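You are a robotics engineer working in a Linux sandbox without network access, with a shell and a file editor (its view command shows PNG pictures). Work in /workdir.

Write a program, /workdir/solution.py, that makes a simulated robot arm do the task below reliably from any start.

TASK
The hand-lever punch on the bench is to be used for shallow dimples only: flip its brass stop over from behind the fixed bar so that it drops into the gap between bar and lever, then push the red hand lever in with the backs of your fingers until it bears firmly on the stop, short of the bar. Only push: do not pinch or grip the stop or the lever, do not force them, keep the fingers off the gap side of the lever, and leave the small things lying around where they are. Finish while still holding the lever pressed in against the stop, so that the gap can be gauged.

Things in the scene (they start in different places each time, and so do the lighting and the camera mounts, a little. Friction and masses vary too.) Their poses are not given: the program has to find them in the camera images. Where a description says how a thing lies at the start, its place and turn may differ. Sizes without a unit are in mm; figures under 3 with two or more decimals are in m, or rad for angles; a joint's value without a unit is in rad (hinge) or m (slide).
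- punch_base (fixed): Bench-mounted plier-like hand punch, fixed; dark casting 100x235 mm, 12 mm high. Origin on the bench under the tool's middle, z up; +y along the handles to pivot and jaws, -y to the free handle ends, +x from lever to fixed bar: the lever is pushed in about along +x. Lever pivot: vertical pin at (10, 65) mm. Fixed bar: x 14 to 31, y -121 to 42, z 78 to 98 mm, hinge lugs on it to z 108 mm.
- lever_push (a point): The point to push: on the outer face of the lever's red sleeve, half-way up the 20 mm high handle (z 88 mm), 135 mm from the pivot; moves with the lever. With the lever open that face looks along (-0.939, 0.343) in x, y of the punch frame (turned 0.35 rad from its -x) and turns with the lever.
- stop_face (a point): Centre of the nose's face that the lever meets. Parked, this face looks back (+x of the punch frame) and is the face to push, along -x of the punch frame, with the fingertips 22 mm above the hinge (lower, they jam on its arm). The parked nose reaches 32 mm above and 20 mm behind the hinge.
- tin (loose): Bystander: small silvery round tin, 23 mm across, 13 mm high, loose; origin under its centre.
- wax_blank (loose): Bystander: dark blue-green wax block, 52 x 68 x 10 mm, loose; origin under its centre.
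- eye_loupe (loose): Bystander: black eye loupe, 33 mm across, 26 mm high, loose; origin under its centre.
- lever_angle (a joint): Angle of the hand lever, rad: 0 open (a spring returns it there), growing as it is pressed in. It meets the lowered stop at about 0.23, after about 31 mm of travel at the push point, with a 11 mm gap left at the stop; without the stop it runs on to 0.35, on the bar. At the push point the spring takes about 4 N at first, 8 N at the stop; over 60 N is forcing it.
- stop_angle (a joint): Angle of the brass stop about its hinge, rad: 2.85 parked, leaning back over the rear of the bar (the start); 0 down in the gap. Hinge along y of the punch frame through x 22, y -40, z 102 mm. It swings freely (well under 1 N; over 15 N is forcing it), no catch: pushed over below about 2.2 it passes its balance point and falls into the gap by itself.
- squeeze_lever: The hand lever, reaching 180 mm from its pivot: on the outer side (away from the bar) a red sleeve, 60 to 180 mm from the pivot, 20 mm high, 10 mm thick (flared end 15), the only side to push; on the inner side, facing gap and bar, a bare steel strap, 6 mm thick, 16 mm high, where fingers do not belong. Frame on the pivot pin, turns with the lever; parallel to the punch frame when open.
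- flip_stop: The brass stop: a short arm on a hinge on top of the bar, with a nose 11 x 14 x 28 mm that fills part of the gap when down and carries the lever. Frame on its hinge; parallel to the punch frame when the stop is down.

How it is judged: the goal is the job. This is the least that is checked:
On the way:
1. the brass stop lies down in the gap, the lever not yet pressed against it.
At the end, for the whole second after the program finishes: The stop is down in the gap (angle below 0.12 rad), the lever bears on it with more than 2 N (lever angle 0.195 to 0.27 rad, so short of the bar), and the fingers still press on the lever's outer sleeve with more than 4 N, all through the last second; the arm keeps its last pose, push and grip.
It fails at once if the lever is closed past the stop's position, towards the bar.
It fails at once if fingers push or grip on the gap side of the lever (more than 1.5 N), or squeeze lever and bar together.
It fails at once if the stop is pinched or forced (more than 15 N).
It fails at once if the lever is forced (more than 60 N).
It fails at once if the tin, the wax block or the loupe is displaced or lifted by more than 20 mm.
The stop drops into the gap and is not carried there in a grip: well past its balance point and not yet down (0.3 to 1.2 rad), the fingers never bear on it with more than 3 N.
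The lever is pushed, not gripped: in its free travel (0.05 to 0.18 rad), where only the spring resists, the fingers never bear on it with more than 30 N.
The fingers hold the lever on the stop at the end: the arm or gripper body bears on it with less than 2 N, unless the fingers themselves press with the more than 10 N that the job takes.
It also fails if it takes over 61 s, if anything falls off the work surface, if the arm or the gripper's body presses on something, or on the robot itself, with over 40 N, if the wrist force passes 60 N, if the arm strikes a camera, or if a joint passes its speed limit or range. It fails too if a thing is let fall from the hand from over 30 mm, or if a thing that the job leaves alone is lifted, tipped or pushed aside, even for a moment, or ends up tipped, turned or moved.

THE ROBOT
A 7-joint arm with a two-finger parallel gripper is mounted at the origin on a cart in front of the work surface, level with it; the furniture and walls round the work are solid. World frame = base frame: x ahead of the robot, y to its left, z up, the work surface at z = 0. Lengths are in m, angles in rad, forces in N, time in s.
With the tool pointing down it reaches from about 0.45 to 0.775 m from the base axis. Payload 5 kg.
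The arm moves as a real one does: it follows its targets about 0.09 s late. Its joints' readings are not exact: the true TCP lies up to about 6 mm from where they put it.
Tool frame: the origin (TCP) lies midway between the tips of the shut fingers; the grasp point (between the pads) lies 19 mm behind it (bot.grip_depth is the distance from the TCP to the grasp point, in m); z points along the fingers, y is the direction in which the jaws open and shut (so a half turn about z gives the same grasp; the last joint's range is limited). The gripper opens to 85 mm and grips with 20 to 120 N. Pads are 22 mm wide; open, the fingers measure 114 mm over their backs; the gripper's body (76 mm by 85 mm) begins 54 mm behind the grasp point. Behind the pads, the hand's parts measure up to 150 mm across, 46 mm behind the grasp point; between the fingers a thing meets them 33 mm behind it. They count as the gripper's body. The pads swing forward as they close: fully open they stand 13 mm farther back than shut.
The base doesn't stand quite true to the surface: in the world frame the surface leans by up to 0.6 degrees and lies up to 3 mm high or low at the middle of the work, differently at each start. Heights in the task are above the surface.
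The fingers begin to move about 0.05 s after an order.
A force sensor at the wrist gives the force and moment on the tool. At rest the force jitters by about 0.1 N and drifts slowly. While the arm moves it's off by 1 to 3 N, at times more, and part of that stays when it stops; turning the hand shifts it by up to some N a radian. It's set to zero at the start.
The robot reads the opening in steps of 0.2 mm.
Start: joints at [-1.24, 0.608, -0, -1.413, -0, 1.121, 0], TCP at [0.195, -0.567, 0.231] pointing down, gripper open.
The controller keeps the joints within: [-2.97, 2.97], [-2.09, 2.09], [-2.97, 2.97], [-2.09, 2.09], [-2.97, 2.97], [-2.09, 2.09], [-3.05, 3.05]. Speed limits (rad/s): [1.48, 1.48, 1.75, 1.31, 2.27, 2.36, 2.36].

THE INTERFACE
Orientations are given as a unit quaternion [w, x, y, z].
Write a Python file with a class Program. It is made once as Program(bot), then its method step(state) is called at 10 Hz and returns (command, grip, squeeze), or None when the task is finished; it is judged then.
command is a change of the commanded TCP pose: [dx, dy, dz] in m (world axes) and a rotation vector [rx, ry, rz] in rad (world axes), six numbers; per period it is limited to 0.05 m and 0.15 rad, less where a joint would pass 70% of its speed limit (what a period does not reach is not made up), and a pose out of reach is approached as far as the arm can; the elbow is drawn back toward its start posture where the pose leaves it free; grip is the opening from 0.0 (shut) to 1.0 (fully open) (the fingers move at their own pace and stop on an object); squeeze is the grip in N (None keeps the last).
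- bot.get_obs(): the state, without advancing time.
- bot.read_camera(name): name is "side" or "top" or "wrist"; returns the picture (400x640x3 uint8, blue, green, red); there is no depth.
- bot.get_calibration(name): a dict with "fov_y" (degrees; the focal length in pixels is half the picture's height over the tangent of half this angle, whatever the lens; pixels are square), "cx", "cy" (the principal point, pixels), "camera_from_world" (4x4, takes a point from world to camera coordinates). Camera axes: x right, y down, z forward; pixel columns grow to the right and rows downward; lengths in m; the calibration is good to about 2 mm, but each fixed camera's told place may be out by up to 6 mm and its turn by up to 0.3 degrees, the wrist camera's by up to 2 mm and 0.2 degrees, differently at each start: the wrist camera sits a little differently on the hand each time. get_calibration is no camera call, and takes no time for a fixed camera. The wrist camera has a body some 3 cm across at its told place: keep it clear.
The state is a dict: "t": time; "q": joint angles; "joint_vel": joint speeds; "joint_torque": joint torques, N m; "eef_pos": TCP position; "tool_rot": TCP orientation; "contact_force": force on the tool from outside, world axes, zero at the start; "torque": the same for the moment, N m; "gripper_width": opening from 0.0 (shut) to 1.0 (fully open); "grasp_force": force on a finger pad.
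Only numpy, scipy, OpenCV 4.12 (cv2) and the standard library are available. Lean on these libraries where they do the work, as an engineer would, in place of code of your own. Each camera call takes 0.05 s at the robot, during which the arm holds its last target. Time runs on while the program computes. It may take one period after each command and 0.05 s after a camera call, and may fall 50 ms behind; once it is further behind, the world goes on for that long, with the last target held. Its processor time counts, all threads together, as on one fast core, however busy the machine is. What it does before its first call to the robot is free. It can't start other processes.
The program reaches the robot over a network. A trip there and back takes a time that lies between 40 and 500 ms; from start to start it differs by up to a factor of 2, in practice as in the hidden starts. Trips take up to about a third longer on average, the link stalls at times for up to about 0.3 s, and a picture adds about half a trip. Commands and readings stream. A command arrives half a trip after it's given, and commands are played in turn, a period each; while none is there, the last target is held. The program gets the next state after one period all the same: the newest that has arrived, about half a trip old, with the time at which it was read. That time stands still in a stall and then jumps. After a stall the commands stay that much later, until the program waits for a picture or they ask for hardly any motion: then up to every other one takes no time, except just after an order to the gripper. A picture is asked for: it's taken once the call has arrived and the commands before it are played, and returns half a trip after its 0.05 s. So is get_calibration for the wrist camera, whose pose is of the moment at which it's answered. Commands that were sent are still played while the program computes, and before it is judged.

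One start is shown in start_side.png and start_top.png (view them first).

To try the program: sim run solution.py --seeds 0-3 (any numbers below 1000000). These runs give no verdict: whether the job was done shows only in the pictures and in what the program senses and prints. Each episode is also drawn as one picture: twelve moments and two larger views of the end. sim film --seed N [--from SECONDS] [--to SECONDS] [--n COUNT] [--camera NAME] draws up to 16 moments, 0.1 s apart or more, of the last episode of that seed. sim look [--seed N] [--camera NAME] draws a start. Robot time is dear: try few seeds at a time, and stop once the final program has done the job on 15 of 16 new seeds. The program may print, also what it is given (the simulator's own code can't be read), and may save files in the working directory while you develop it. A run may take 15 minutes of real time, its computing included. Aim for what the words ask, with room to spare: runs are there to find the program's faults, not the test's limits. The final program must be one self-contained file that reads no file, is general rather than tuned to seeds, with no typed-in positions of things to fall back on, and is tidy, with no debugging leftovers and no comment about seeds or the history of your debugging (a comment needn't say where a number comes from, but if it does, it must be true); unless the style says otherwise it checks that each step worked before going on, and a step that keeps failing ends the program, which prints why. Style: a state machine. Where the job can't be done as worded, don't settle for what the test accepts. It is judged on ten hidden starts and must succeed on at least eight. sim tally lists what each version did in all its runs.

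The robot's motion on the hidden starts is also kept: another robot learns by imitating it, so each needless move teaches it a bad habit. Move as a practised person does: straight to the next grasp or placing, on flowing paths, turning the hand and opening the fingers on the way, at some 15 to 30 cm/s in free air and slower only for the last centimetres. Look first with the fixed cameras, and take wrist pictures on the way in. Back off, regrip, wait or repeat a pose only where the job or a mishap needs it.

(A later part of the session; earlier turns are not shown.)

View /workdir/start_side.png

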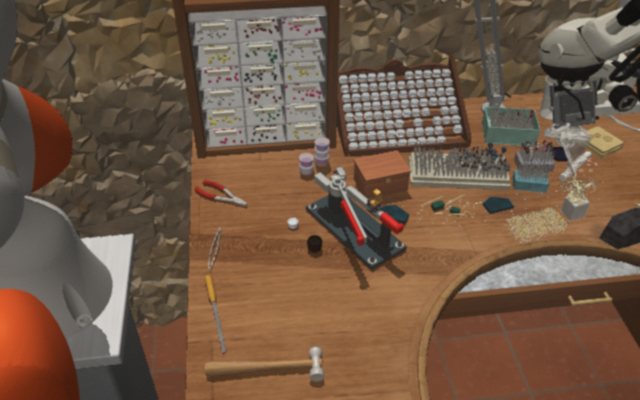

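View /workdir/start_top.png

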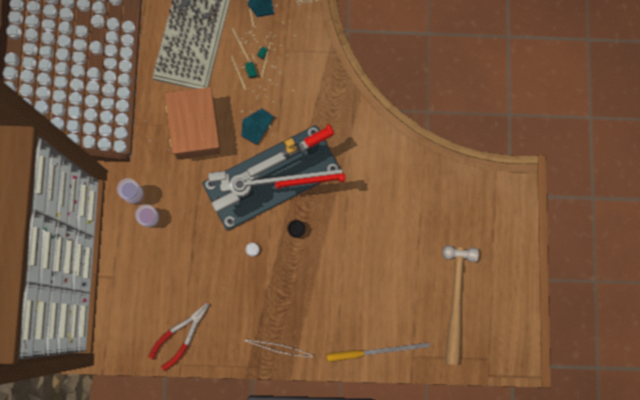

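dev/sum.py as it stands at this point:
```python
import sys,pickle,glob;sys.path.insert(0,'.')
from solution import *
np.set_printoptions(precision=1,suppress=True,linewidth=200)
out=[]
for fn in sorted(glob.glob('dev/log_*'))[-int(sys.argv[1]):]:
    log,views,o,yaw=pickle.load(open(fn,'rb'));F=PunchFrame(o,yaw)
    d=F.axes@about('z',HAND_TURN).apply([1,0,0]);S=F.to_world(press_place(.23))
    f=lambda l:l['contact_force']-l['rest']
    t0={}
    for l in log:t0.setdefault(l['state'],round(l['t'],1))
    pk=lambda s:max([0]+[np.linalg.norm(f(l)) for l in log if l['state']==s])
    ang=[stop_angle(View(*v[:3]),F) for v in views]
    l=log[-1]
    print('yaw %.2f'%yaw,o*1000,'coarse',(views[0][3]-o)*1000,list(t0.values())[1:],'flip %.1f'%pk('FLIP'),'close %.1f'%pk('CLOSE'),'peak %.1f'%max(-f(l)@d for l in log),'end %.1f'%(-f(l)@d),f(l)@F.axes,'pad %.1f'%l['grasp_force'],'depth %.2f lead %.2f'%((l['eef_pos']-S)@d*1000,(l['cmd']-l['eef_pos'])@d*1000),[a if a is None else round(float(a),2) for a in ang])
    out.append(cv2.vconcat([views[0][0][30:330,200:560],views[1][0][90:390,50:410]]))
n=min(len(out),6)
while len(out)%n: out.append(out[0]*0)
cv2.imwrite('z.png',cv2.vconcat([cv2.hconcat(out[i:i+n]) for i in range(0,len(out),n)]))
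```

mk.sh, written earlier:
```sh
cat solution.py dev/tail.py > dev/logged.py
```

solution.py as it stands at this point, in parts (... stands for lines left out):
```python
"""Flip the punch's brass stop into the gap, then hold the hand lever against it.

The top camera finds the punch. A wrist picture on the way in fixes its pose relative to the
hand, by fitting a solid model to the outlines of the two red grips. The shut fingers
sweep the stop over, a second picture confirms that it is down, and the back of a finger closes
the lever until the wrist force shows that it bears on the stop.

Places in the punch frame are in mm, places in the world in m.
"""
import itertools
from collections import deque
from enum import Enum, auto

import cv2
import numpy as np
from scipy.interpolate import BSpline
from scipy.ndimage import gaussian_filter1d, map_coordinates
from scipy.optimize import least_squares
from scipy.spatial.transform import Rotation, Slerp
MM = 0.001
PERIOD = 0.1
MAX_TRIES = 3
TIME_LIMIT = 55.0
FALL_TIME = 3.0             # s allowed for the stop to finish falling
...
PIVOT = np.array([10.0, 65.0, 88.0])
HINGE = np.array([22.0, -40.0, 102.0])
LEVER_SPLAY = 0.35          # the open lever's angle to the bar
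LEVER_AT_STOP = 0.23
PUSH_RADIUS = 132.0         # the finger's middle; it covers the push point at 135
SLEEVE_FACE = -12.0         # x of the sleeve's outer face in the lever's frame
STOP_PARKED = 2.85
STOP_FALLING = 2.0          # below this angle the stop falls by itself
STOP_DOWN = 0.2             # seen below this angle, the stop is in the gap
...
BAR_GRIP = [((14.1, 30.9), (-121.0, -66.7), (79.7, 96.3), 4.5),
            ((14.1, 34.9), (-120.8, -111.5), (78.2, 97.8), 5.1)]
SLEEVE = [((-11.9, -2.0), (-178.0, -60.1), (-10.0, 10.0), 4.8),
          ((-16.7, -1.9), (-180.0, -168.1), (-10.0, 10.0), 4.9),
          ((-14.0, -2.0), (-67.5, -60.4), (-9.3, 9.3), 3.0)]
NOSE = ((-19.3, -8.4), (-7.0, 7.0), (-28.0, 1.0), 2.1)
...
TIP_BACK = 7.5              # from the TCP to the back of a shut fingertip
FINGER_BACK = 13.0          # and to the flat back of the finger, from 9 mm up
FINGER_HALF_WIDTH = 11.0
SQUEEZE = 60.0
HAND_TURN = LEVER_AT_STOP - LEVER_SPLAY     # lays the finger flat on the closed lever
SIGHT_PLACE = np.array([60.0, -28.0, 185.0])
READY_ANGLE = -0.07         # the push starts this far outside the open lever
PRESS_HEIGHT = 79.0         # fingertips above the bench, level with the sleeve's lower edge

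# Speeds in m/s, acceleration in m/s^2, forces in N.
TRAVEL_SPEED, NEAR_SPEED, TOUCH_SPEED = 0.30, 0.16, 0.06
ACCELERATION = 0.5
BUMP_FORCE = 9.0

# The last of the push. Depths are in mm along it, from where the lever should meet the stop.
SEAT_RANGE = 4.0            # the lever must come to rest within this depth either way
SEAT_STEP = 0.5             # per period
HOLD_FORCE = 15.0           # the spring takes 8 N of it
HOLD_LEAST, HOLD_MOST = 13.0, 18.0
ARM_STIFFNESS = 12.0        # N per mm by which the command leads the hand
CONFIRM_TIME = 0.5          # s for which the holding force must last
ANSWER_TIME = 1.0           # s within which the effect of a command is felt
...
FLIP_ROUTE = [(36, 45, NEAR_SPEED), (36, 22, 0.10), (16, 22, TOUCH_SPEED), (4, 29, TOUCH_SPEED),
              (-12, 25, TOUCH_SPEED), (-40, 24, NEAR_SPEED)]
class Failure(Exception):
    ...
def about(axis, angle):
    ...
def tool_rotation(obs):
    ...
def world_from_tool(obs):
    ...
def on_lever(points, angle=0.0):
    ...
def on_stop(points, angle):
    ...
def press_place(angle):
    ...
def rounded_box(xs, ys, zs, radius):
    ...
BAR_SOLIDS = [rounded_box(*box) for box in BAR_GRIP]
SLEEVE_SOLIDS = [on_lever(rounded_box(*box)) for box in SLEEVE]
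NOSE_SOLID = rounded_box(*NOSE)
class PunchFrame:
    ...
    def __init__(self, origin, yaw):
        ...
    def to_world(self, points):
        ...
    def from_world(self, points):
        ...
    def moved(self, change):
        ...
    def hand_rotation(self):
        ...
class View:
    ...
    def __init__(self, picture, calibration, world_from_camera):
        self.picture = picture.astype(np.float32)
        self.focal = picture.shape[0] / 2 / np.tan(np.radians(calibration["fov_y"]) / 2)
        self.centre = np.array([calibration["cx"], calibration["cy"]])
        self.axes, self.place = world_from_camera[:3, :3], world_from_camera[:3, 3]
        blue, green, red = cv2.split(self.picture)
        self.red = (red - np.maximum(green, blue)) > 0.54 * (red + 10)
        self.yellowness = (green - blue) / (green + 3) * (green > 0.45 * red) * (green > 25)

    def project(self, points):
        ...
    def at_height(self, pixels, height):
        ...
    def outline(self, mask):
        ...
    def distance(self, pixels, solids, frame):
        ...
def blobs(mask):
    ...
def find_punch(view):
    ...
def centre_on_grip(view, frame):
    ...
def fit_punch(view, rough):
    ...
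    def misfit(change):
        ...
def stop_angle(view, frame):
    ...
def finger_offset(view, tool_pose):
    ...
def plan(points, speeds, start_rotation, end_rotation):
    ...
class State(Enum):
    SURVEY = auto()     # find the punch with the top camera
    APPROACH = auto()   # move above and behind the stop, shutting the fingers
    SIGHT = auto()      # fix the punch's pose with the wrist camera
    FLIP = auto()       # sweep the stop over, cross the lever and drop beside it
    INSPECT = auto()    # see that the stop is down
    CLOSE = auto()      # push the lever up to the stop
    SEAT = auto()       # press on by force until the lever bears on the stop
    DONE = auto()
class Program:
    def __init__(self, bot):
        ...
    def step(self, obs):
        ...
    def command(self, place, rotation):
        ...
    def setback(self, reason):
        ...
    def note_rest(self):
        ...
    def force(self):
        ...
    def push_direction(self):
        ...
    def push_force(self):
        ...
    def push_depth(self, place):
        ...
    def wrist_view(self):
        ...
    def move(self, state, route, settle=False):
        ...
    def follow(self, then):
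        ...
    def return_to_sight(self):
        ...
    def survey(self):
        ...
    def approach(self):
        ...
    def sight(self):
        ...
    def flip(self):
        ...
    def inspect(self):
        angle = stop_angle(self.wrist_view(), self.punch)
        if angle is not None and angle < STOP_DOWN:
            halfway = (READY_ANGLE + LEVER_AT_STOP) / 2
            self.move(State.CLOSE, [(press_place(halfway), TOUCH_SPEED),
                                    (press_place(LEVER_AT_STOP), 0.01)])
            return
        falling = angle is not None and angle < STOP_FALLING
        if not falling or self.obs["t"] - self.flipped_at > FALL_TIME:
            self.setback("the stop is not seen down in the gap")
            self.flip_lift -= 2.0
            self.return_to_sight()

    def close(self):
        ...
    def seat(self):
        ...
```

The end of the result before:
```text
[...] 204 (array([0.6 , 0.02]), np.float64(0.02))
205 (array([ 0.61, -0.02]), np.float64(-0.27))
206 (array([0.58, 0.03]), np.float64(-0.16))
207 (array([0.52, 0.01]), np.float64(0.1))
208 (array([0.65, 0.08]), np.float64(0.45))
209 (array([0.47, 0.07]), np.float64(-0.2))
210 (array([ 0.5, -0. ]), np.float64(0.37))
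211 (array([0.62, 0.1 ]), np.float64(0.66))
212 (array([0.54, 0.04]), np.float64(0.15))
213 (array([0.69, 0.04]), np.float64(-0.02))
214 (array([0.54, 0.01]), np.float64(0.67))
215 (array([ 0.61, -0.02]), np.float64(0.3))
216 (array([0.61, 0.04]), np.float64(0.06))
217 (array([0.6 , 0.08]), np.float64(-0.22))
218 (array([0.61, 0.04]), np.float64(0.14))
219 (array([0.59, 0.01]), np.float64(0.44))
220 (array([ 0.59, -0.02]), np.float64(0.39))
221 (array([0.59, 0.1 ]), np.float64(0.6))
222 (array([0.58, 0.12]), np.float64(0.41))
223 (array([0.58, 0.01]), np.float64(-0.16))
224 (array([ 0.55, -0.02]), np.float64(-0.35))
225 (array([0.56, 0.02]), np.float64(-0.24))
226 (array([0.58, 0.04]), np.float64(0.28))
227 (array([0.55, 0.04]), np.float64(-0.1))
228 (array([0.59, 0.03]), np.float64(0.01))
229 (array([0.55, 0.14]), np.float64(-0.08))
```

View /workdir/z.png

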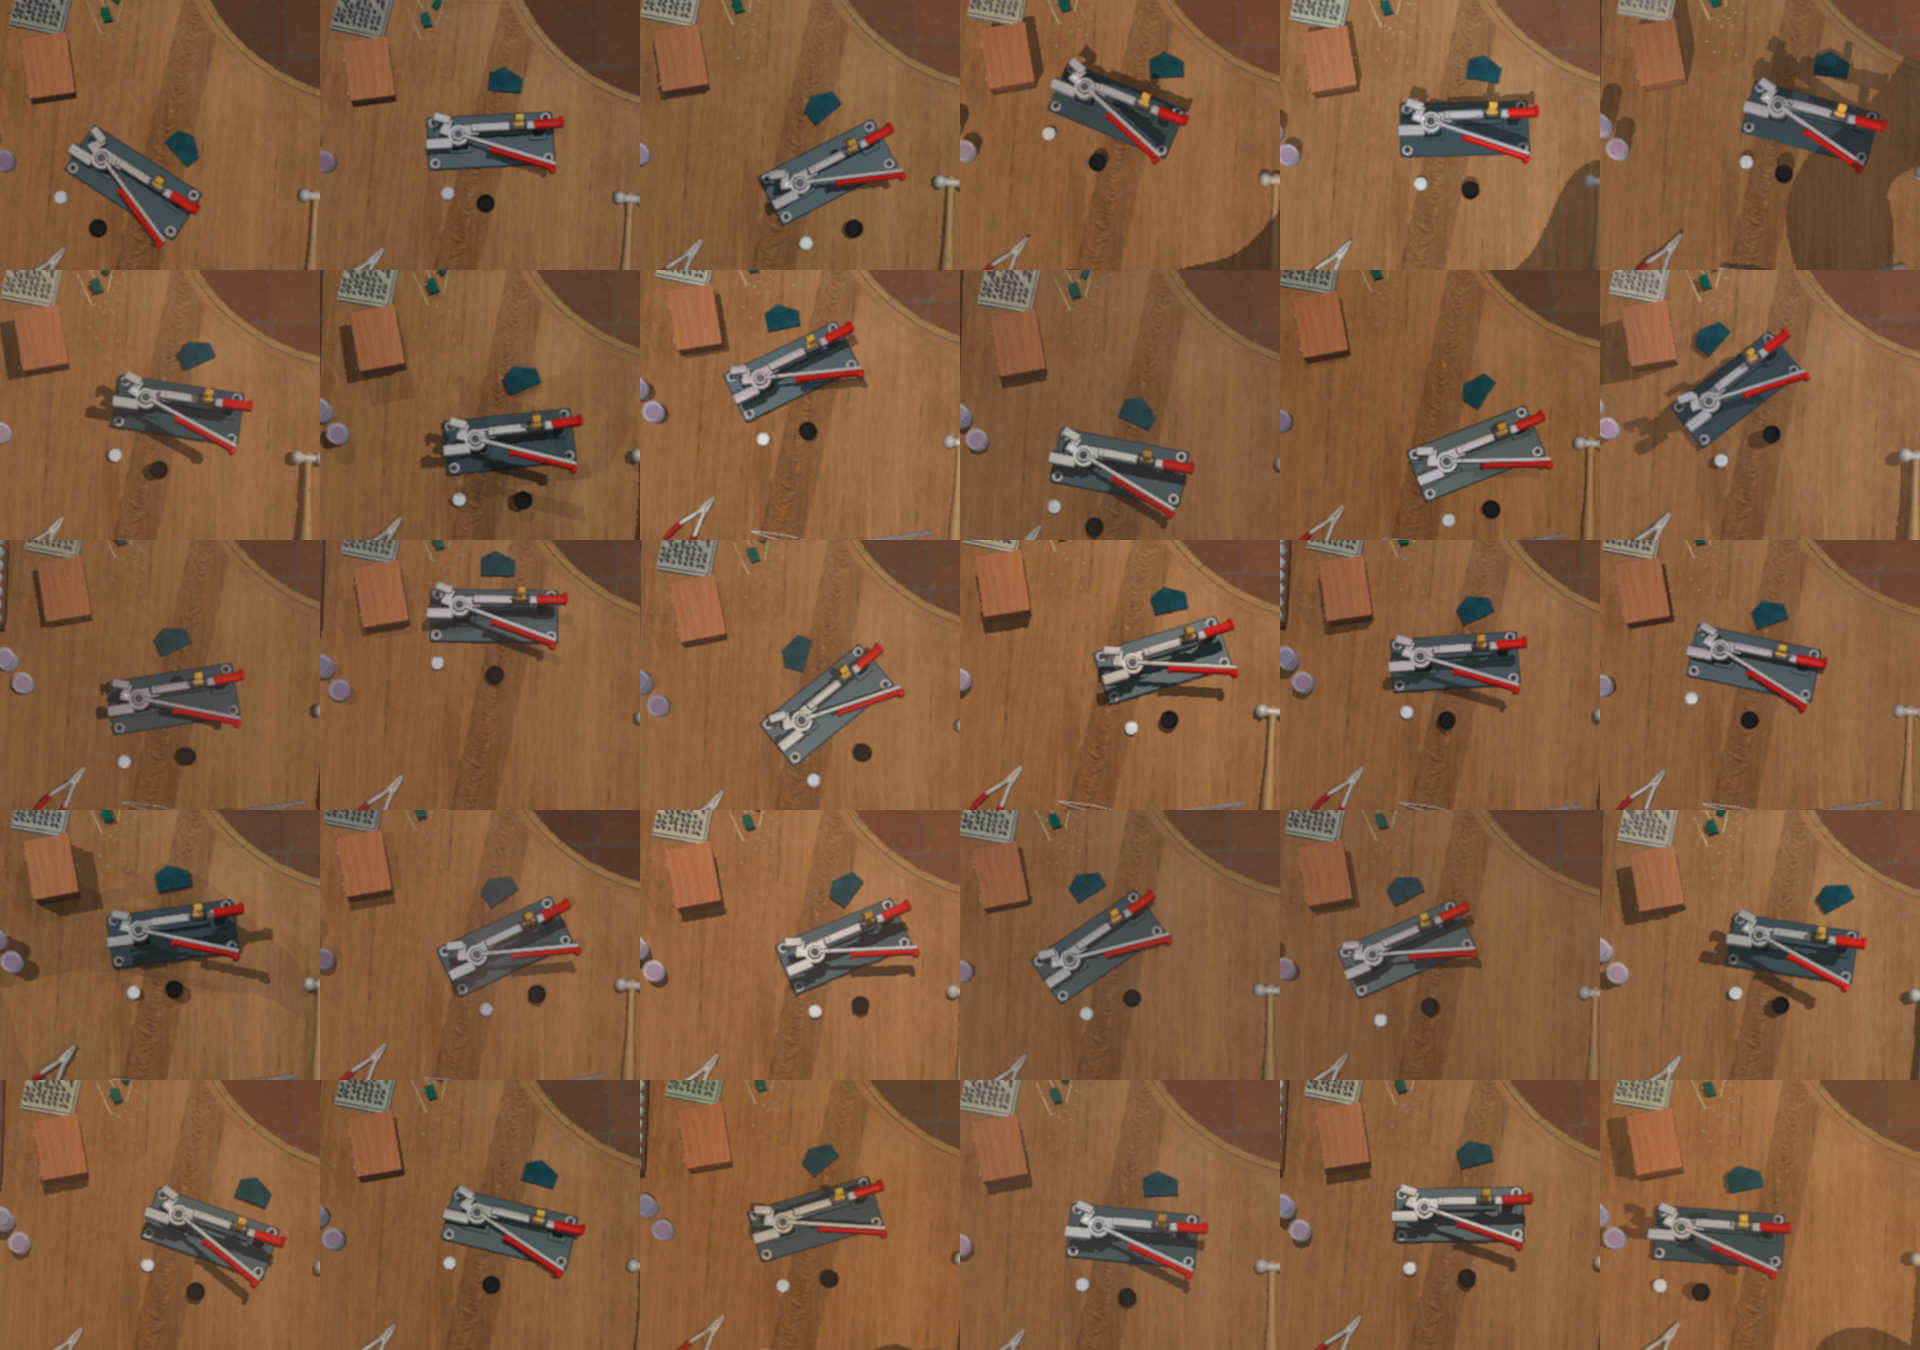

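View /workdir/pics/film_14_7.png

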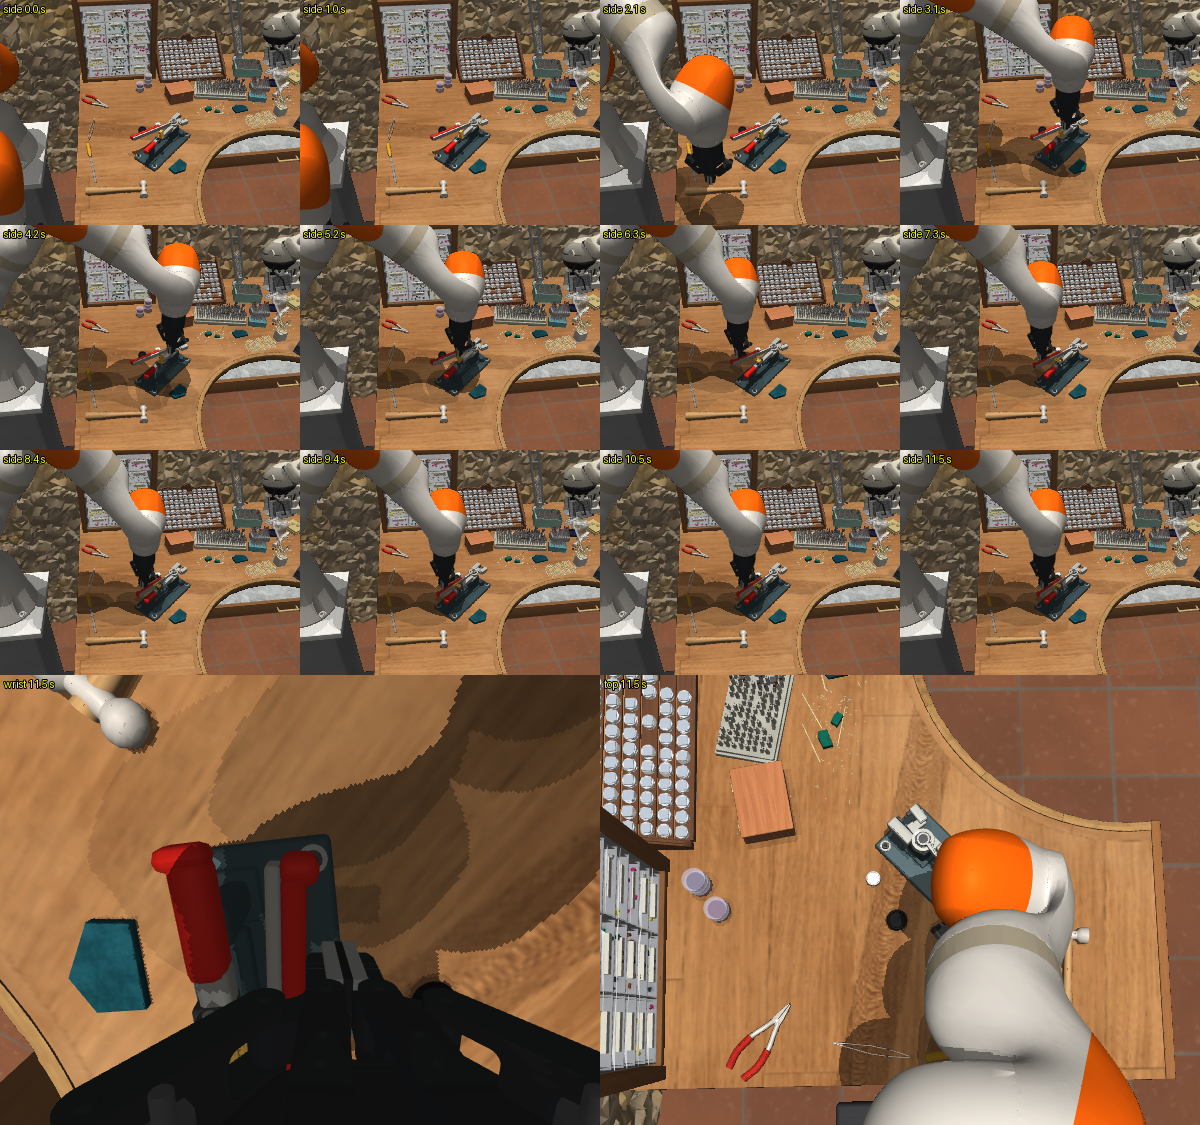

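```bash
cd /workdir; python3 - <<'E'
s=open('solution.py').read()
def rep(a,b):
    global s
    assert s.count(a)==1,a
    s=s.replace(a,b)
rep("""            halfway = (READY_ANGLE + LEVER_AT_STOP) / 2
            self.move(State.CLOSE, [(press_place(halfway), TOUCH_SPEED),
                                    (press_place(LEVER_AT_STOP), 0.01)])
""","""            arc = np.linspace(READY_ANGLE, LEVER_AT_STOP + SEAT_FROM / PUSH_RADIUS, 6)[1:]
            speeds = [TOUCH_SPEED] * 3 + [TOUCH_SPEED / 2, TOUCH_SPEED / 6]
            self.move(State.CLOSE, zip(map(press_place, arc), speeds))
""")
rep("SEAT_RANGE = 4.0 ","SEAT_FROM = 0.7             # the arm gives this much under the spring alone\nSEAT_RANGE = 4.0 ")
open('solution.py','w').write(s)
E
python3 - <<'E'
import sys,pickle,glob;sys.path.insert(0,'.')
from solution import *
c=pickle.load(open(glob.glob('dev/probe_*.pkl')[0],'rb'))['top'][1]
for i,f in enumerate(open('dev/looks.txt').read().split()):
    v=View(cv2.imread(f),c,np.linalg.inv(c['camera_from_world']));b,g,r=cv2.split(v.picture);ok=[]
    for t in np.arange(.34,.76,.02):
        v.red=(r-np.maximum(g,b))>t*(r+10)
        if find_punch(v): ok.append(round(float(t),2))
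    print(200+i,ok[0],ok[-1],end=' | ')
E
echo; sh dev/mk.sh; sim run dev/logged.py --seeds 209,213,211,219 | grep -v -e drawn -e log_; python3 dev/sum.py 4
```

View /workdir/z.png

```text
200 0.34 0.74 | 201 0.34 0.74 | 202 0.34 0.74 | 203 0.34 0.74 | 204 0.34 0.74 | 205 0.34 0.74 | 206 0.34 0.7 | 207 0.34 0.74 | 208 0.34 0.74 | 209 0.34 0.7 | 210 0.34 0.74 | 211 0.34 0.74 | 212 0.34 0.7 | 213 0.34 0.7 | 214 0.34 0.68 | 215 0.34 0.74 | 216 0.34 0.74 | 217 0.34 0.74 | 218 0.34 0.74 | 219 0.34 0.64 | 220 0.34 0.7 | 221 0.34 0.68 | 222 0.34 0.68 | 223 0.34 0.74 | 224 0.34 0.7 | 225 0.34 0.74 | 226 0.34 0.7 | 227 0.34 0.72 | 228 0.34 0.68 | 229 0.34 0.72 | 
seed 209: ran (10.45 s)
  peaks (forces smoothed over 0.04 s; joint_speed as a share of its limit): {'wrist_N': 17.38, 'joint_speed': 0.41}
  printed:
    The stop is down and the lever is held on it with 14 N.
seed 213: ran (10.98 s)
  peaks (forces smoothed over 0.04 s; joint_speed as a share of its limit): {'wrist_N': 21.1, 'joint_speed': 0.58}
  printed:
    The stop is down and the lever is held on it with 17 N.
seed 211: ran (12.01 s)
  peaks (forces smoothed over 0.04 s; joint_speed as a share of its limit): {'wrist_N': 19.26, 'joint_speed': 0.5}
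  printed:
    The stop is down and the lever is held on it with 15 N.
seed 219: ran (10.63 s)
  peaks (forces smoothed over 0.04 s; joint_speed as a share of its limit): {'wrist_N': 19.11, 'joint_speed': 0.36}
  printed:
    The stop is down and the lever is held on it with 15 N.
4 run
yaw -0.21 [487.2  69.4   7.1] coarse [-2.7 -5.8 -7.1] [3.3, 6.0, 7.7, 9.0] flip 2.4 close 8.6 peak 14.4 end 14.4 [-13.5   8.3   6.8] pad 7.2 depth 0.67 lead 1.12 [2.85, 0.07]
yaw -0.02 [676.   43.6   6.4] coarse [-1.7  1.4 -6.4] [4.0, 6.7, 8.2, 9.5] flip 2.7 close 9.5 peak 16.9 end 16.7 [-16.3   4.1  12.5] pad 8.5 depth 0.94 lead 1.04 [2.85, 0.0]
yaw 0.43 [564.7 -14.    2.1] coarse [-1.   1.8 -2.1] [3.4, 6.2, 7.9, 9.1] flip 1.9 close 9.1 peak 15.4 end 15.4 [-15.    3.9  11. ] pad 7.8 depth 0.74 lead 1.11 [2.85, 0.0]
yaw 0.66 [619.1  80.1   3.5] coarse [-2.8 -1.9 -3.5] [4.0, 7.0, 8.7, 10.4] flip 2.4 close 7.8 peak 15.2 end 15.2 [-14.5   6.   10.4] pad 7.5 depth 0.55 lead 1.11 [2.85, 0.0]
```

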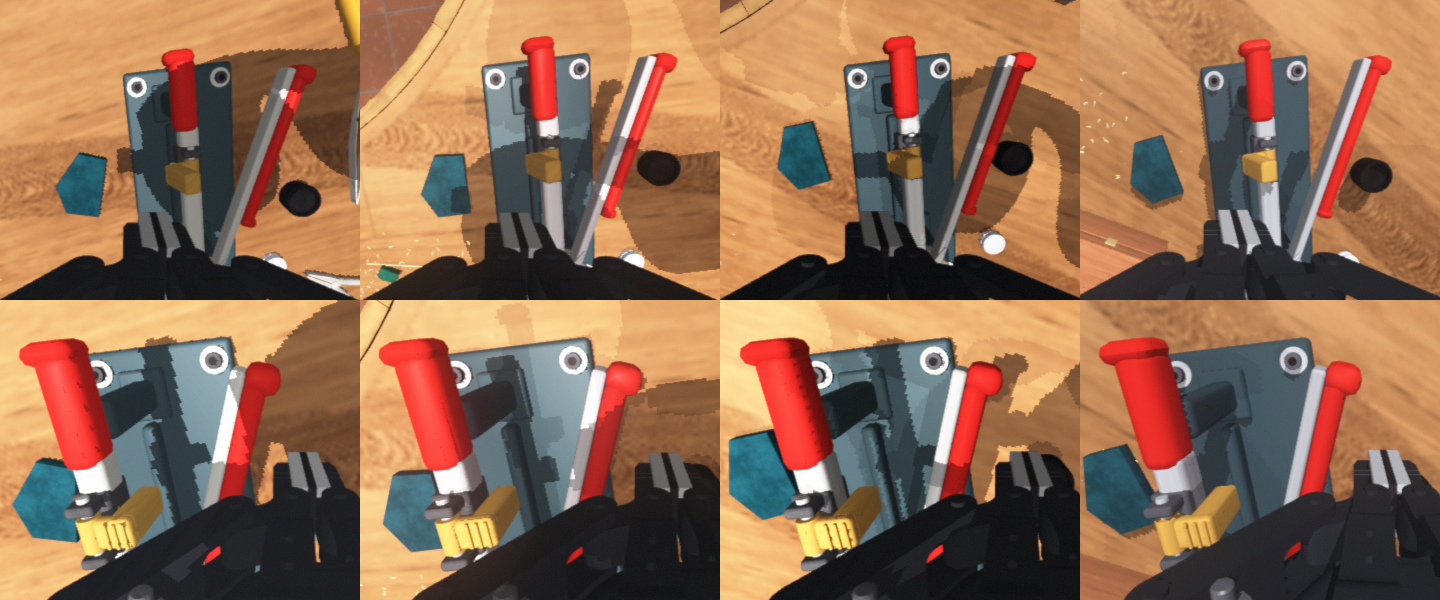

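```bash
cd /workdir; sed -i 's/> 0.54 \* (red + 10)/> 0.5 * (red + 10)/' solution.py; python3 - <<'E'
s=open('/workdir/solution.py').read()
a=s.index('The top camera finds');b=s.index('\nPlaces in the punch')
s=s[:a]+"""The top camera finds the punch. A wrist picture on the way in fixes its pose relative to the
hand, by fitting a solid model to the outlines of the two red grips. The shut fingers sweep the
stop over, a second picture confirms that it is down, and the back of a finger closes the lever
until the wrist force shows that it bears on the stop.
"""+s[b:]
open('/workdir/solution.py','w').write(s)
E
sh dev/mk.sh; cat dev/logged.py > dev/miss.py; cat >> dev/miss.py <<'E'
_Q=Program
class Program(_Q):
    def sight(s):
        s.flip_lift = 14. if not s.setbacks[State.INSPECT] else -2.
        return super().sight()
E
sim run dev/miss.py --seeds 8 | grep -v -e drawn -e log_; python3 dev/sum.py 1; sed -n '1,80p;300,520p' solution.py; awk 'length>100' solution.py
```

```text
seed 8: ran (15.58 s)
  peaks (forces smoothed over 0.04 s; joint_speed as a share of its limit): {'wrist_N': 18.22, 'joint_speed': 0.4}
  printed:
    INSPECT: the stop is not seen down in the gap; trying again
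    The stop is down and the lever is held on it with 15 N.
1 run
yaw -0.23 [502.6  32.4   4.2] coarse [-1.8 -3.9 -4.2] [3.4, 11.0, 12.6, 14.1] flip 2.4 close 8.7 peak 14.8 end 14.8 [-14.1   6.    9.5] pad 7.5 depth 1.03 lead 1.18 [2.85, None, 2.85, 0.0]
"""Flip the punch's brass stop into the gap, then hold the hand lever against it.

The top camera finds the punch. A wrist picture on the way in fixes its pose relative to the
hand, by fitting a solid model to the outlines of the two red grips. The shut fingers sweep the
stop over, a second picture confirms that it is down, and the back of a finger closes the lever
until the wrist force shows that it bears on the stop.

Places in the punch frame are in mm, places in the world in m.
"""
import itertools
from collections import deque
from enum import Enum, auto

import cv2
import numpy as np
from scipy.interpolate import BSpline
from scipy.ndimage import gaussian_filter1d, map_coordinates
from scipy.optimize import least_squares
from scipy.spatial.transform import Rotation, Slerp

MM = 0.001
PERIOD = 0.1
MAX_TRIES = 3
TIME_LIMIT = 55.0
FALL_TIME = 3.0             # s allowed for the stop to finish falling

# The punch.
PIVOT = np.array([10.0, 65.0, 88.0])
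HINGE = np.array([22.0, -40.0, 102.0])
LEVER_SPLAY = 0.35          # the open lever's angle to the bar
LEVER_AT_STOP = 0.23
PUSH_RADIUS = 132.0         # the finger's middle; it covers the push point at 135
SLEEVE_FACE = -12.0         # x of the sleeve's outer face in the lever's frame
STOP_PARKED = 2.85
STOP_FALLING = 2.0          # below this angle the stop falls by itself
STOP_DOWN = 0.2             # seen below this angle, the stop is in the gap

# Visible parts as rounded boxes: x range, y range, z range, edge radius. The bar's grip is in
# the punch frame, the sleeve along the lever from its pivot, the stop's nose about its hinge.
BAR_GRIP = [((14.1, 30.9), (-121.0, -66.7), (79.7, 96.3), 4.5),
            ((14.1, 34.9), (-120.8, -111.5), (78.2, 97.8), 5.1)]
SLEEVE = [((-11.9, -2.0), (-178.0, -60.1), (-10.0, 10.0), 4.8),
          ((-16.7, -1.9), (-180.0, -168.1), (-10.0, 10.0), 4.9),
          ((-14.0, -2.0), (-67.5, -60.4), (-9.3, 9.3), 3.0)]
NOSE = ((-19.3, -8.4), (-7.0, 7.0), (-28.0, 1.0), 2.1)

# The hand: shut, pointing down, with its camera towards the handle ends.
TIP_BACK = 7.5              # from the TCP to the back of a shut fingertip
FINGER_BACK = 13.0          # and to the flat back of the finger, from 9 mm up
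FINGER_HALF_WIDTH = 11.0
SQUEEZE = 60.0
HAND_TURN = LEVER_AT_STOP - LEVER_SPLAY     # lays the finger flat on the closed lever
SIGHT_PLACE = np.array([60.0, -28.0, 185.0])
READY_ANGLE = -0.07         # the push starts this far outside the open lever
PRESS_HEIGHT = 79.0         # fingertips above the bench, level with the sleeve's lower edge

# Speeds in m/s, acceleration in m/s^2, forces in N.
TRAVEL_SPEED, NEAR_SPEED, TOUCH_SPEED = 0.30, 0.16, 0.06
ACCELERATION = 0.5
BUMP_FORCE = 9.0

# The last of the push. Depths are in mm along it, from where the lever should meet the stop.
SEAT_FROM = 0.7             # the arm gives this much under the spring alone
SEAT_RANGE = 4.0            # the lever must come to rest within this depth either way
SEAT_STEP = 0.5             # per period
HOLD_FORCE = 15.0           # the spring takes 8 N of it
HOLD_LEAST, HOLD_MOST = 13.0, 18.0
ARM_STIFFNESS = 12.0        # N per mm by which the command leads the hand
CONFIRM_TIME = 0.5          # s for which the holding force must last
ANSWER_TIME = 1.0           # s within which the effect of a command is felt

# Corners of the flip's path: the fingertips' leading edge behind and above the hinge, and the
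# speed. The path arches over the hinge as the nose does, so that the tips cannot wedge on it.
FLIP_ROUTE = [(36, 45, NEAR_SPEED), (36, 22, 0.10), (16, 22, TOUCH_SPEED), (4, 29, TOUCH_SPEED),
              (-12, 25, TOUCH_SPEED), (-40, 24, NEAR_SPEED)]


class Failure(Exception):
    """The job cannot be carried on."""

    """How far along the tool's y the dark seam between the shut pads is seen, in mm."""
    offsets = np.linspace(-4.0, 4.0, 81)
    points = np.array([[FINGER_HALF_WIDTH, y, z] for z in range(-16, -6) for y in offsets]) * MM
    pixels = view.project(points @ tool_pose[:3, :3].T + tool_pose[:3, 3])
    shade = map_coordinates(view.picture[..., 1], pixels.T[::-1], order=1)
    shade = gaussian_filter1d(shade.reshape(-1, len(offsets)).mean(0), 7)
    seam = offsets[np.argmin(shade)]
    return seam if abs(seam) < 3.0 else 0.0


# ---------------------------------------------------------------- motion

def plan(points, speeds, start_rotation, end_rotation):
    """One pose per period along the rounded-off polygon, from rest to rest.

    speeds holds the speed limit around each of the points.
    """
    degree = min(2, len(points) - 1)
    knots = np.r_[[0] * degree, np.linspace(0, 1, len(points) - degree + 1), [1] * degree]
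    curve = BSpline(knots, np.c_[points, speeds], degree)(np.linspace(0, 1, 400))
    places, limit = curve[:, :3], curve[:, 3]
    run = np.r_[0, np.cumsum(np.linalg.norm(np.diff(places, axis=0), axis=1) + 1e-9)]
    limit[[0, -1]] = 0
    speed = np.sqrt((limit ** 2 + 2 * ACCELERATION * np.abs(run[:, None] - run)).min(1))
    times = np.r_[0, np.cumsum(2 * np.diff(run) / (speed[1:] + speed[:-1]))]
    ticks = np.linspace(0, times[-1], int(np.ceil(times[-1] / PERIOD)) + 1)[1:]
    turn = Slerp([0, run[-1]], Rotation.concatenate([start_rotation, end_rotation]))
    return deque((np.array([np.interp(s, run, axis) for axis in places.T]), turn(s))
                 for s in np.interp(ticks, times, run))


# ---------------------------------------------------------------- the job

class State(Enum):
    SURVEY = auto()     # find the punch with the top camera
    APPROACH = auto()   # move above and behind the stop, shutting the fingers
    SIGHT = auto()      # fix the punch's pose with the wrist camera
    FLIP = auto()       # sweep the stop over, cross the lever and drop beside it
    INSPECT = auto()    # see that the stop is down
    CLOSE = auto()      # push the lever up to the stop
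    SEAT = auto()       # press on by force until the lever bears on the stop
    DONE = auto()


class Program:
    def __init__(self, bot):
        self.bot = bot
        self.state = State.SURVEY
        self.handlers = {State.SURVEY: self.survey, State.APPROACH: self.approach,
                         State.SIGHT: self.sight, State.FLIP: self.flip,
                         State.INSPECT: self.inspect, State.CLOSE: self.close,
                         State.SEAT: self.seat}
        self.setbacks = dict.fromkeys(State, 0)
        self.path = deque()
        self.obs = None
        self.place = self.rotation = None       # the commanded TCP pose
        self.rest_force = np.zeros(3)
        self.wrist_calibration = self.tool_from_camera = None
        self.punch = None
        self.flipped_at = None
        self.lead = HOLD_FORCE / ARM_STIFFNESS
        self.adjusted_at = None
        self.flip_lift = 0.0                    # correction to the flip's height after a mishap

    def step(self, obs):
        """Run the states until one of them gives a pose to move to."""
        self.obs = obs
        try:
            if obs["t"] > TIME_LIMIT:
                raise Failure("out of time")
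            while self.state is not State.DONE:
                pose = self.handlers[self.state]()
                if pose is not None:
                    return self.command(*pose), 0.0, SQUEEZE
        except Failure as reason:
            print(f"Gave up in {self.state.name}: {reason}")
        return None

    # Helpers.

    def command(self, place, rotation):
        change = np.r_[place - self.place, (rotation * self.rotation.inv()).as_rotvec()]
        self.place, self.rotation = place, rotation
        return change

    def setback(self, reason):
        self.setbacks[self.state] += 1
        if self.setbacks[self.state] >= MAX_TRIES:
            raise Failure(reason)
        print(f"{self.state.name}: {reason}; trying again")

    def note_rest(self):
        """With the hand still and free, take its pose and its force reading as they are."""
        self.obs = self.bot.get_obs()
        self.place, self.rotation = np.array(self.obs["eef_pos"]), tool_rotation(self.obs)
        self.rest_force = np.array(self.obs["contact_force"])

    def force(self):
        return self.obs["contact_force"] - self.rest_force

    def push_direction(self):
        return self.punch.axes @ about("z", HAND_TURN).apply([1.0, 0.0, 0.0])

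    def push_force(self):
        return -self.force() @ self.push_direction()

    def push_depth(self, place):
        seated = self.punch.to_world(press_place(LEVER_AT_STOP))
        return (place - seated) @ self.push_direction() / MM

    def wrist_view(self):
        """A wrist picture, with the camera's place trimmed by where it shows the fingers."""
        picture = self.bot.read_camera("wrist")
        self.note_rest()
        tool_pose = world_from_tool(self.obs)
        view = View(picture, self.wrist_calibration, tool_pose @ self.tool_from_camera)
        view.place = view.place - tool_pose[:3, 1] * finger_offset(view, tool_pose) * MM
        return view

    def move(self, state, route, settle=False):
        """Enter a moving state with a route of (place in the punch frame, speed)."""
        places, speeds = zip(*route)
        self.path = plan(np.vstack([self.place, self.punch.to_world(places)]),
                         [speeds[0], *speeds], self.rotation, self.punch.hand_rotation())
        if settle:
            self.path.append(self.path[-1])
        self.state = state

    def follow(self, then):
        if self.path:
            return self.path.popleft()
        self.state = then
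        return None

    def return_to_sight(self):
        """Rise clear of the punch and go back to the place from which it is sighted."""
        x, y, _ = self.punch.from_world(self.place)
        self.move(State.APPROACH, [((x, y, SIGHT_PLACE[2]), NEAR_SPEED),
                                   (SIGHT_PLACE, NEAR_SPEED)], settle=True)

    # States. Each returns the next pose, or None after choosing another state.

    def survey(self):
        calibration = self.bot.get_calibration("top")
        self.punch = find_punch(View(self.bot.read_camera("top"), calibration,
                                     np.linalg.inv(calibration["camera_from_world"])))
        if self.punch is None:
            self.setback("the top camera does not show the punch")
            return
        self.wrist_calibration = self.bot.get_calibration("wrist")
        self.note_rest()
        self.tool_from_camera = np.linalg.inv(self.wrist_calibration["camera_from_world"]
                                              @ world_from_tool(self.obs))
        self.move(State.APPROACH, [(SIGHT_PLACE, TRAVEL_SPEED)], settle=True)

    def approach(self):
        return self.follow(State.SIGHT)

    def sight(self):
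        view = self.wrist_view()
        frame = fit_punch(view, self.punch)
        if frame is None:
            self.setback("the wrist picture does not match the punch")
            offset = np.array([-15.0, 10.0, 10.0]) * self.setbacks[State.SIGHT]
            self.move(State.APPROACH, [(SIGHT_PLACE + offset, NEAR_SPEED)], settle=True)
            return
        self.punch = frame
        sweep = [(HINGE + [behind + TIP_BACK, 0, above + self.flip_lift], speed)
                 for behind, above, speed in FLIP_ROUTE]
        ready = press_place(READY_ANGLE)
        self.move(State.FLIP, [*sweep, (ready + [0, 0, 40], NEAR_SPEED), (ready, 0.10)],
                  settle=True)

    def flip(self):
        if np.linalg.norm(self.force()) > BUMP_FORCE:
            self.setback("the fingers met resistance at the stop")
            self.flip_lift += 2.0
            self.return_to_sight()
            return None
        self.flipped_at = self.obs["t"]
        return self.follow(State.INSPECT)

    def inspect(self):
        angle = stop_angle(self.wrist_view(), self.punch)
        if angle is not None and angle < STOP_DOWN:
            arc = np.linspace(READY_ANGLE, LEVER_AT_STOP + SEAT_FROM / PUSH_RADIUS, 6)[1:]
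            speeds = [TOUCH_SPEED] * 3 + [TOUCH_SPEED / 2, TOUCH_SPEED / 6]
            self.move(State.CLOSE, zip(map(press_place, arc), speeds))
            return
        falling = angle is not None and angle < STOP_FALLING
        if not falling or self.obs["t"] - self.flipped_at > FALL_TIME:
            self.setback("the stop is not seen down in the gap")
            self.flip_lift -= 2.0
            self.return_to_sight()

    def close(self):
        if self.push_force() > HOLD_FORCE:
            self.path.clear()
        self.adjusted_at = self.obs["t"]
        return self.follow(State.SEAT)

    def seat(self):
        """Press on, with the command leading the hand by no more than gives the holding force.

        This bounds the force however late the readings are.
        """
        depth, force, now = self.push_depth(self.obs["eef_pos"]), self.push_force(), self.obs["t"]
        if depth > SEAT_RANGE:
            raise Failure("the lever does not meet the stop")
        advance = depth + self.lead - self.push_depth(self.place)
        if force < HOLD_LEAST:
            advance = np.clip(advance, 0.0, SEAT_STEP)
        elif force > HOLD_MOST:
            advance = min(advance, 0.0)
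        elif now - self.adjusted_at < CONFIRM_TIME:
            advance = 0.0
        elif depth < -SEAT_RANGE:
            raise Failure("the lever is blocked short of the stop")
        else:
            print(f"The stop is down and the lever is held on it with {force:.0f} N.")
            self.state = State.DONE
```

```bash
cd /workdir; python3 - <<'E'
s=open('solution.py').read()
a='''        picture = self.bot.read_camera("wrist")
        self.note_rest()
'''
assert a in s
s=s.replace(a,'''        for _ in range(MAX_TRIES):      # the pose only belongs to the picture once the hand is there
            picture = self.bot.read_camera("wrist")
            if np.linalg.norm(self.bot.get_obs()["eef_pos"] - self.place) < 1.5 * MM:
                break
        self.note_rest()
''').replace("      # the pose only belongs to the picture once the hand is there","      # again if the readings show the hand still on its way")
open('solution.py','w').write(s)
E
sim run solution.py --seeds 1000-1007
```

```text
seed 1000: ran (10.67 s)
  peaks (forces smoothed over 0.04 s; joint_speed as a share of its limit): {'wrist_N': 21.57, 'joint_speed': 0.4}
  printed:
    The stop is down and the lever is held on it with 16 N.
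seed 1001: ran (12.14 s)
  peaks (forces smoothed over 0.04 s; joint_speed as a share of its limit): {'wrist_N': 17.1, 'joint_speed': 0.38}
  printed:
    The stop is down and the lever is held on it with 15 N.
seed 1002: ran (10.27 s)
  peaks (forces smoothed over 0.04 s; joint_speed as a share of its limit): {'wrist_N': 19.25, 'joint_speed': 0.37}
  printed:
    The stop is down and the lever is held on it with 15 N.
seed 1003: ran (11.22 s)
  peaks (forces smoothed over 0.04 s; joint_speed as a share of its limit): {'wrist_N': 18.84, 'joint_speed': 0.37}
  printed:
    The stop is down and the lever is held on it with 15 N.
seed 1004: ran (11.48 s)
  peaks (forces smoothed over 0.04 s; joint_speed as a share of its limit): {'wrist_N': 19.88, 'joint_speed': 0.45}
  printed:
    The stop is down and the lever is held on it with 15 N.
seed 1005: ran (10.31 s)
  peaks (forces smoothed over 0.04 s; joint_speed as a share of its limit): {'wrist_N': 19.12, 'joint_speed': 0.43}
  printed:
    The stop is down and the lever is held on it with 16 N.
seed 1006: ran (10.65 s)
  peaks (forces smoothed over 0.04 s; joint_speed as a share of its limit): {'wrist_N': 18.57, 'joint_speed': 0.43}
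  printed:
    The stop is down and the lever is held on it with 15 N.
seed 1007: ran (10.99 s)
  peaks (forces smoothed over 0.04 s; joint_speed as a share of its limit): {'wrist_N': 20.93, 'joint_speed': 0.39}
  printed:
    The stop is down and the lever is held on it with 15 N.
seed 1000 drawn, picture: /workdir/pics/film_27_1000.png
seed 1001 drawn, picture: /workdir/pics/film_27_1001.png
seed 1002 drawn, picture: /workdir/pics/film_27_1002.png
seed 1003 drawn, picture: /workdir/pics/film_27_1003.png
seed 1004 drawn, picture: /workdir/pics/film_27_1004.png
seed 1005 drawn, picture: /workdir/pics/film_27_1005.png
seed 1006 drawn, picture: /workdir/pics/film_27_1006.png
seed 1007 drawn, picture: /workdir/pics/film_27_1007.png
8 run
```

```bash
cd /workdir; sim run solution.py --seeds 1008-1015 | grep -v drawn; python3 -c "
import cv2,glob
ims=[cv2.imread(glob.glob('pics/film_*_%d.png'%s)[0])[675:] for s in range(1000,1016)]
ims=[cv2.resize(cv2.hconcat([i[110:420,100:420],i[60:370,720:1120]]),None,fx=.68,fy=.68,interpolation=cv2.INTER_AREA) for i in ims]
cv2.imwrite('z.png',cv2.vconcat([cv2.hconcat(ims[i:i+4]) for i in range(0,16,4)]))"; sim tally
```

View /workdir/z.png

```text
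seed 1008: ran (10.8 s)
  peaks (forces smoothed over 0.04 s; joint_speed as a share of its limit): {'wrist_N': 20.54, 'joint_speed': 0.5}
  printed:
    The stop is down and the lever is held on it with 16 N.
seed 1009: ran (11.07 s)
  peaks (forces smoothed over 0.04 s; joint_speed as a share of its limit): {'wrist_N': 21.13, 'joint_speed': 0.46}
  printed:
    The stop is down and the lever is held on it with 17 N.
seed 1010: ran (10.67 s)
  peaks (forces smoothed over 0.04 s; joint_speed as a share of its limit): {'wrist_N': 19.9, 'joint_speed': 0.38}
  printed:
    The stop is down and the lever is held on it with 15 N.
seed 1011: ran (10.76 s)
  peaks (forces smoothed over 0.04 s; joint_speed as a share of its limit): {'wrist_N': 17.59, 'joint_speed': 0.44}
  printed:
    The stop is down and the lever is held on it with 15 N.
seed 1012: ran (11.38 s)
  peaks (forces smoothed over 0.04 s; joint_speed as a share of its limit): {'wrist_N': 18.92, 'joint_speed': 0.53}
  printed:
    The stop is down and the lever is held on it with 16 N.
seed 1013: ran (11.01 s)
  peaks (forces smoothed over 0.04 s; joint_speed as a share of its limit): {'wrist_N': 16.6, 'joint_speed': 0.38}
  printed:
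    The stop is down and the lever is held on it with 15 N.
seed 1014: ran (11.37 s)
  peaks (forces smoothed over 0.04 s; joint_speed as a share of its limit): {'wrist_N': 18.76, 'joint_speed': 0.41}
  printed:
    The stop is down and the lever is held on it with 15 N.
seed 1015: ran (10.78 s)
  peaks (forces smoothed over 0.04 s; joint_speed as a share of its limit): {'wrist_N': 21.68, 'joint_speed': 0.43}
  printed:
    The stop is down and the lever is held on it with 15 N.
8 run
version 1, dev/probe.py: 1 runs, on seeds 0; peak wrist force 0 N, highest fall 0 mm, largest shift of a thing to be left alone 0 mm
version 2, dev/survey.py: 1 runs, on seeds 0; peak wrist force 2 N, highest fall 0 mm, largest shift of a thing to be left alone 0 mm
version 3, dev/logged.py: 1 runs, on seeds 1; peak wrist force 4 N, highest fall 0 mm, largest shift of a thing to be left alone 0 mm
version 4, dev/logged.py: 1 runs, on seeds 1; peak wrist force 20 N, highest fall 0 mm, largest shift of a thing to be left alone 0 mm
version 5, dev/prof.py: 1 runs, on seeds 1; peak wrist force 27 N, highest fall 0 mm, largest shift of a thing to be left alone 0 mm
version 6, dev/logged.py: 5 runs, on seeds 2-6; peak wrist force 20 N, highest fall 0 mm, largest shift of a thing to be left alone 0 mm
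version 7, dev/logged.py: 4 runs, on seeds 2-3,5,7; peak wrist force 20 N, highest fall 0 mm, largest shift of a thing to be left alone 0 mm
version 8, dev/logged.py: 4 runs, on seeds 209,211,213,219; peak wrist force 21 N, highest fall 0 mm, largest shift of a thing to be left alone 0 mm
version 9, dev/miss.py: 1 runs, on seeds 8; peak wrist force 18 N, highest fall 0 mm, largest shift of a thing to be left alone 0 mm
version 10, solution.py as it stands: 16 runs, on seeds 1000-1015; peak wrist force 22 N, highest fall 0 mm, largest shift of a thing to be left alone 0 mm
```

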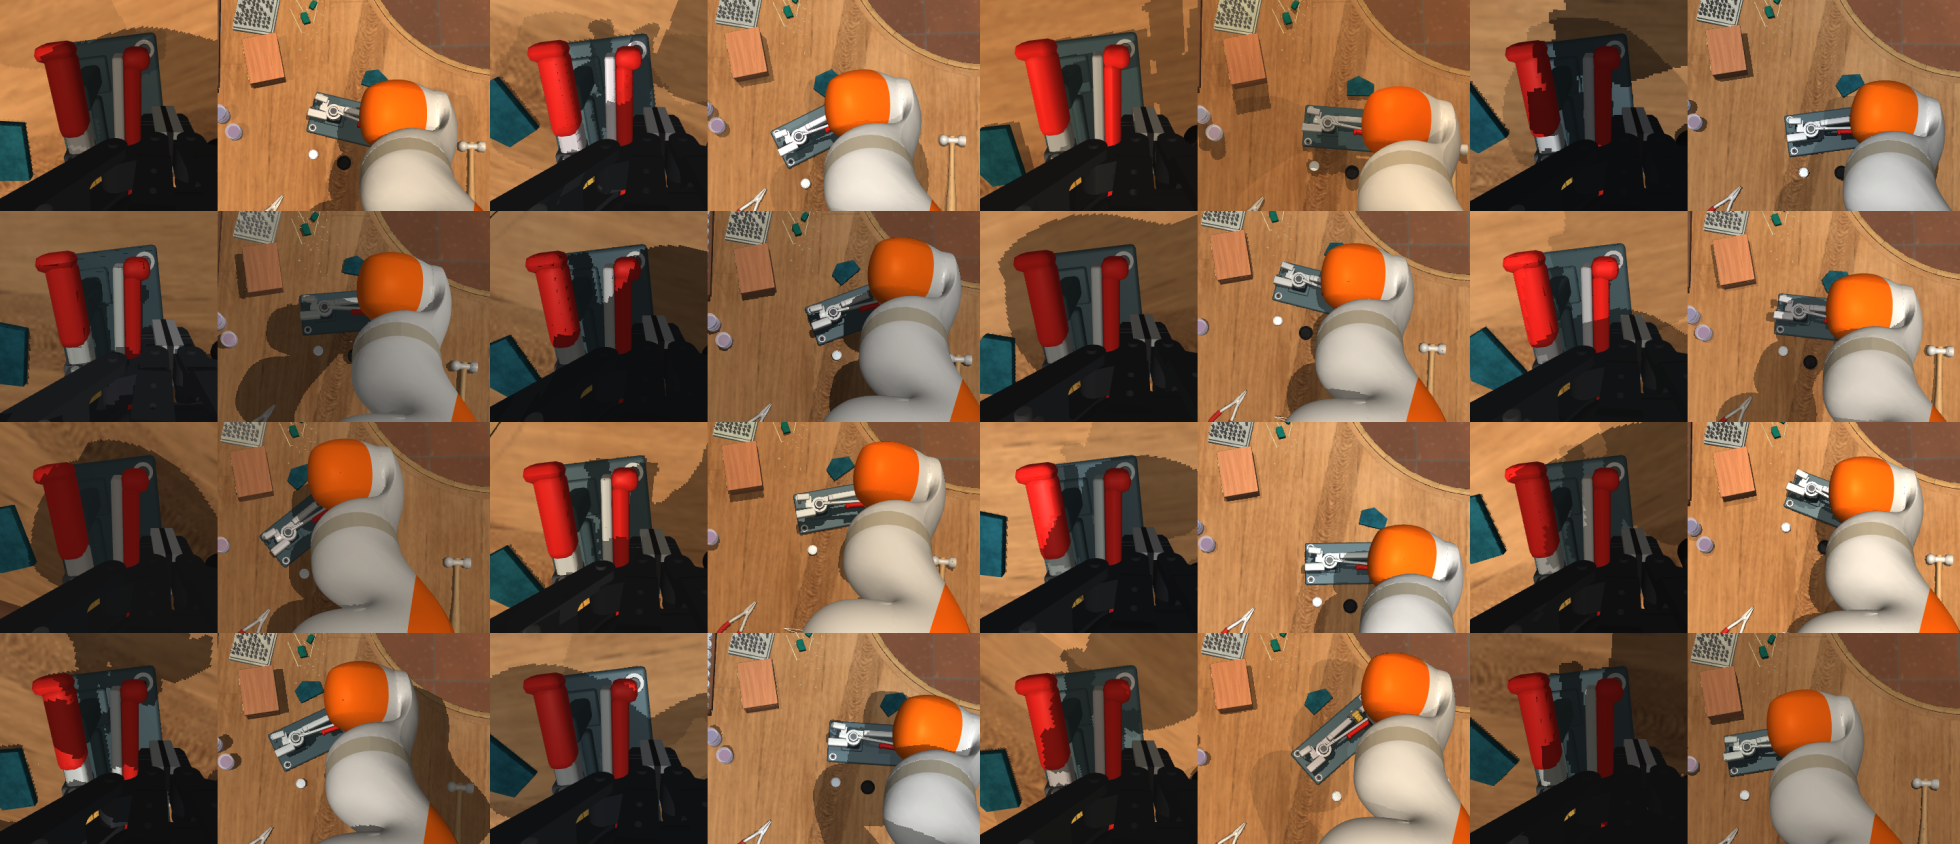

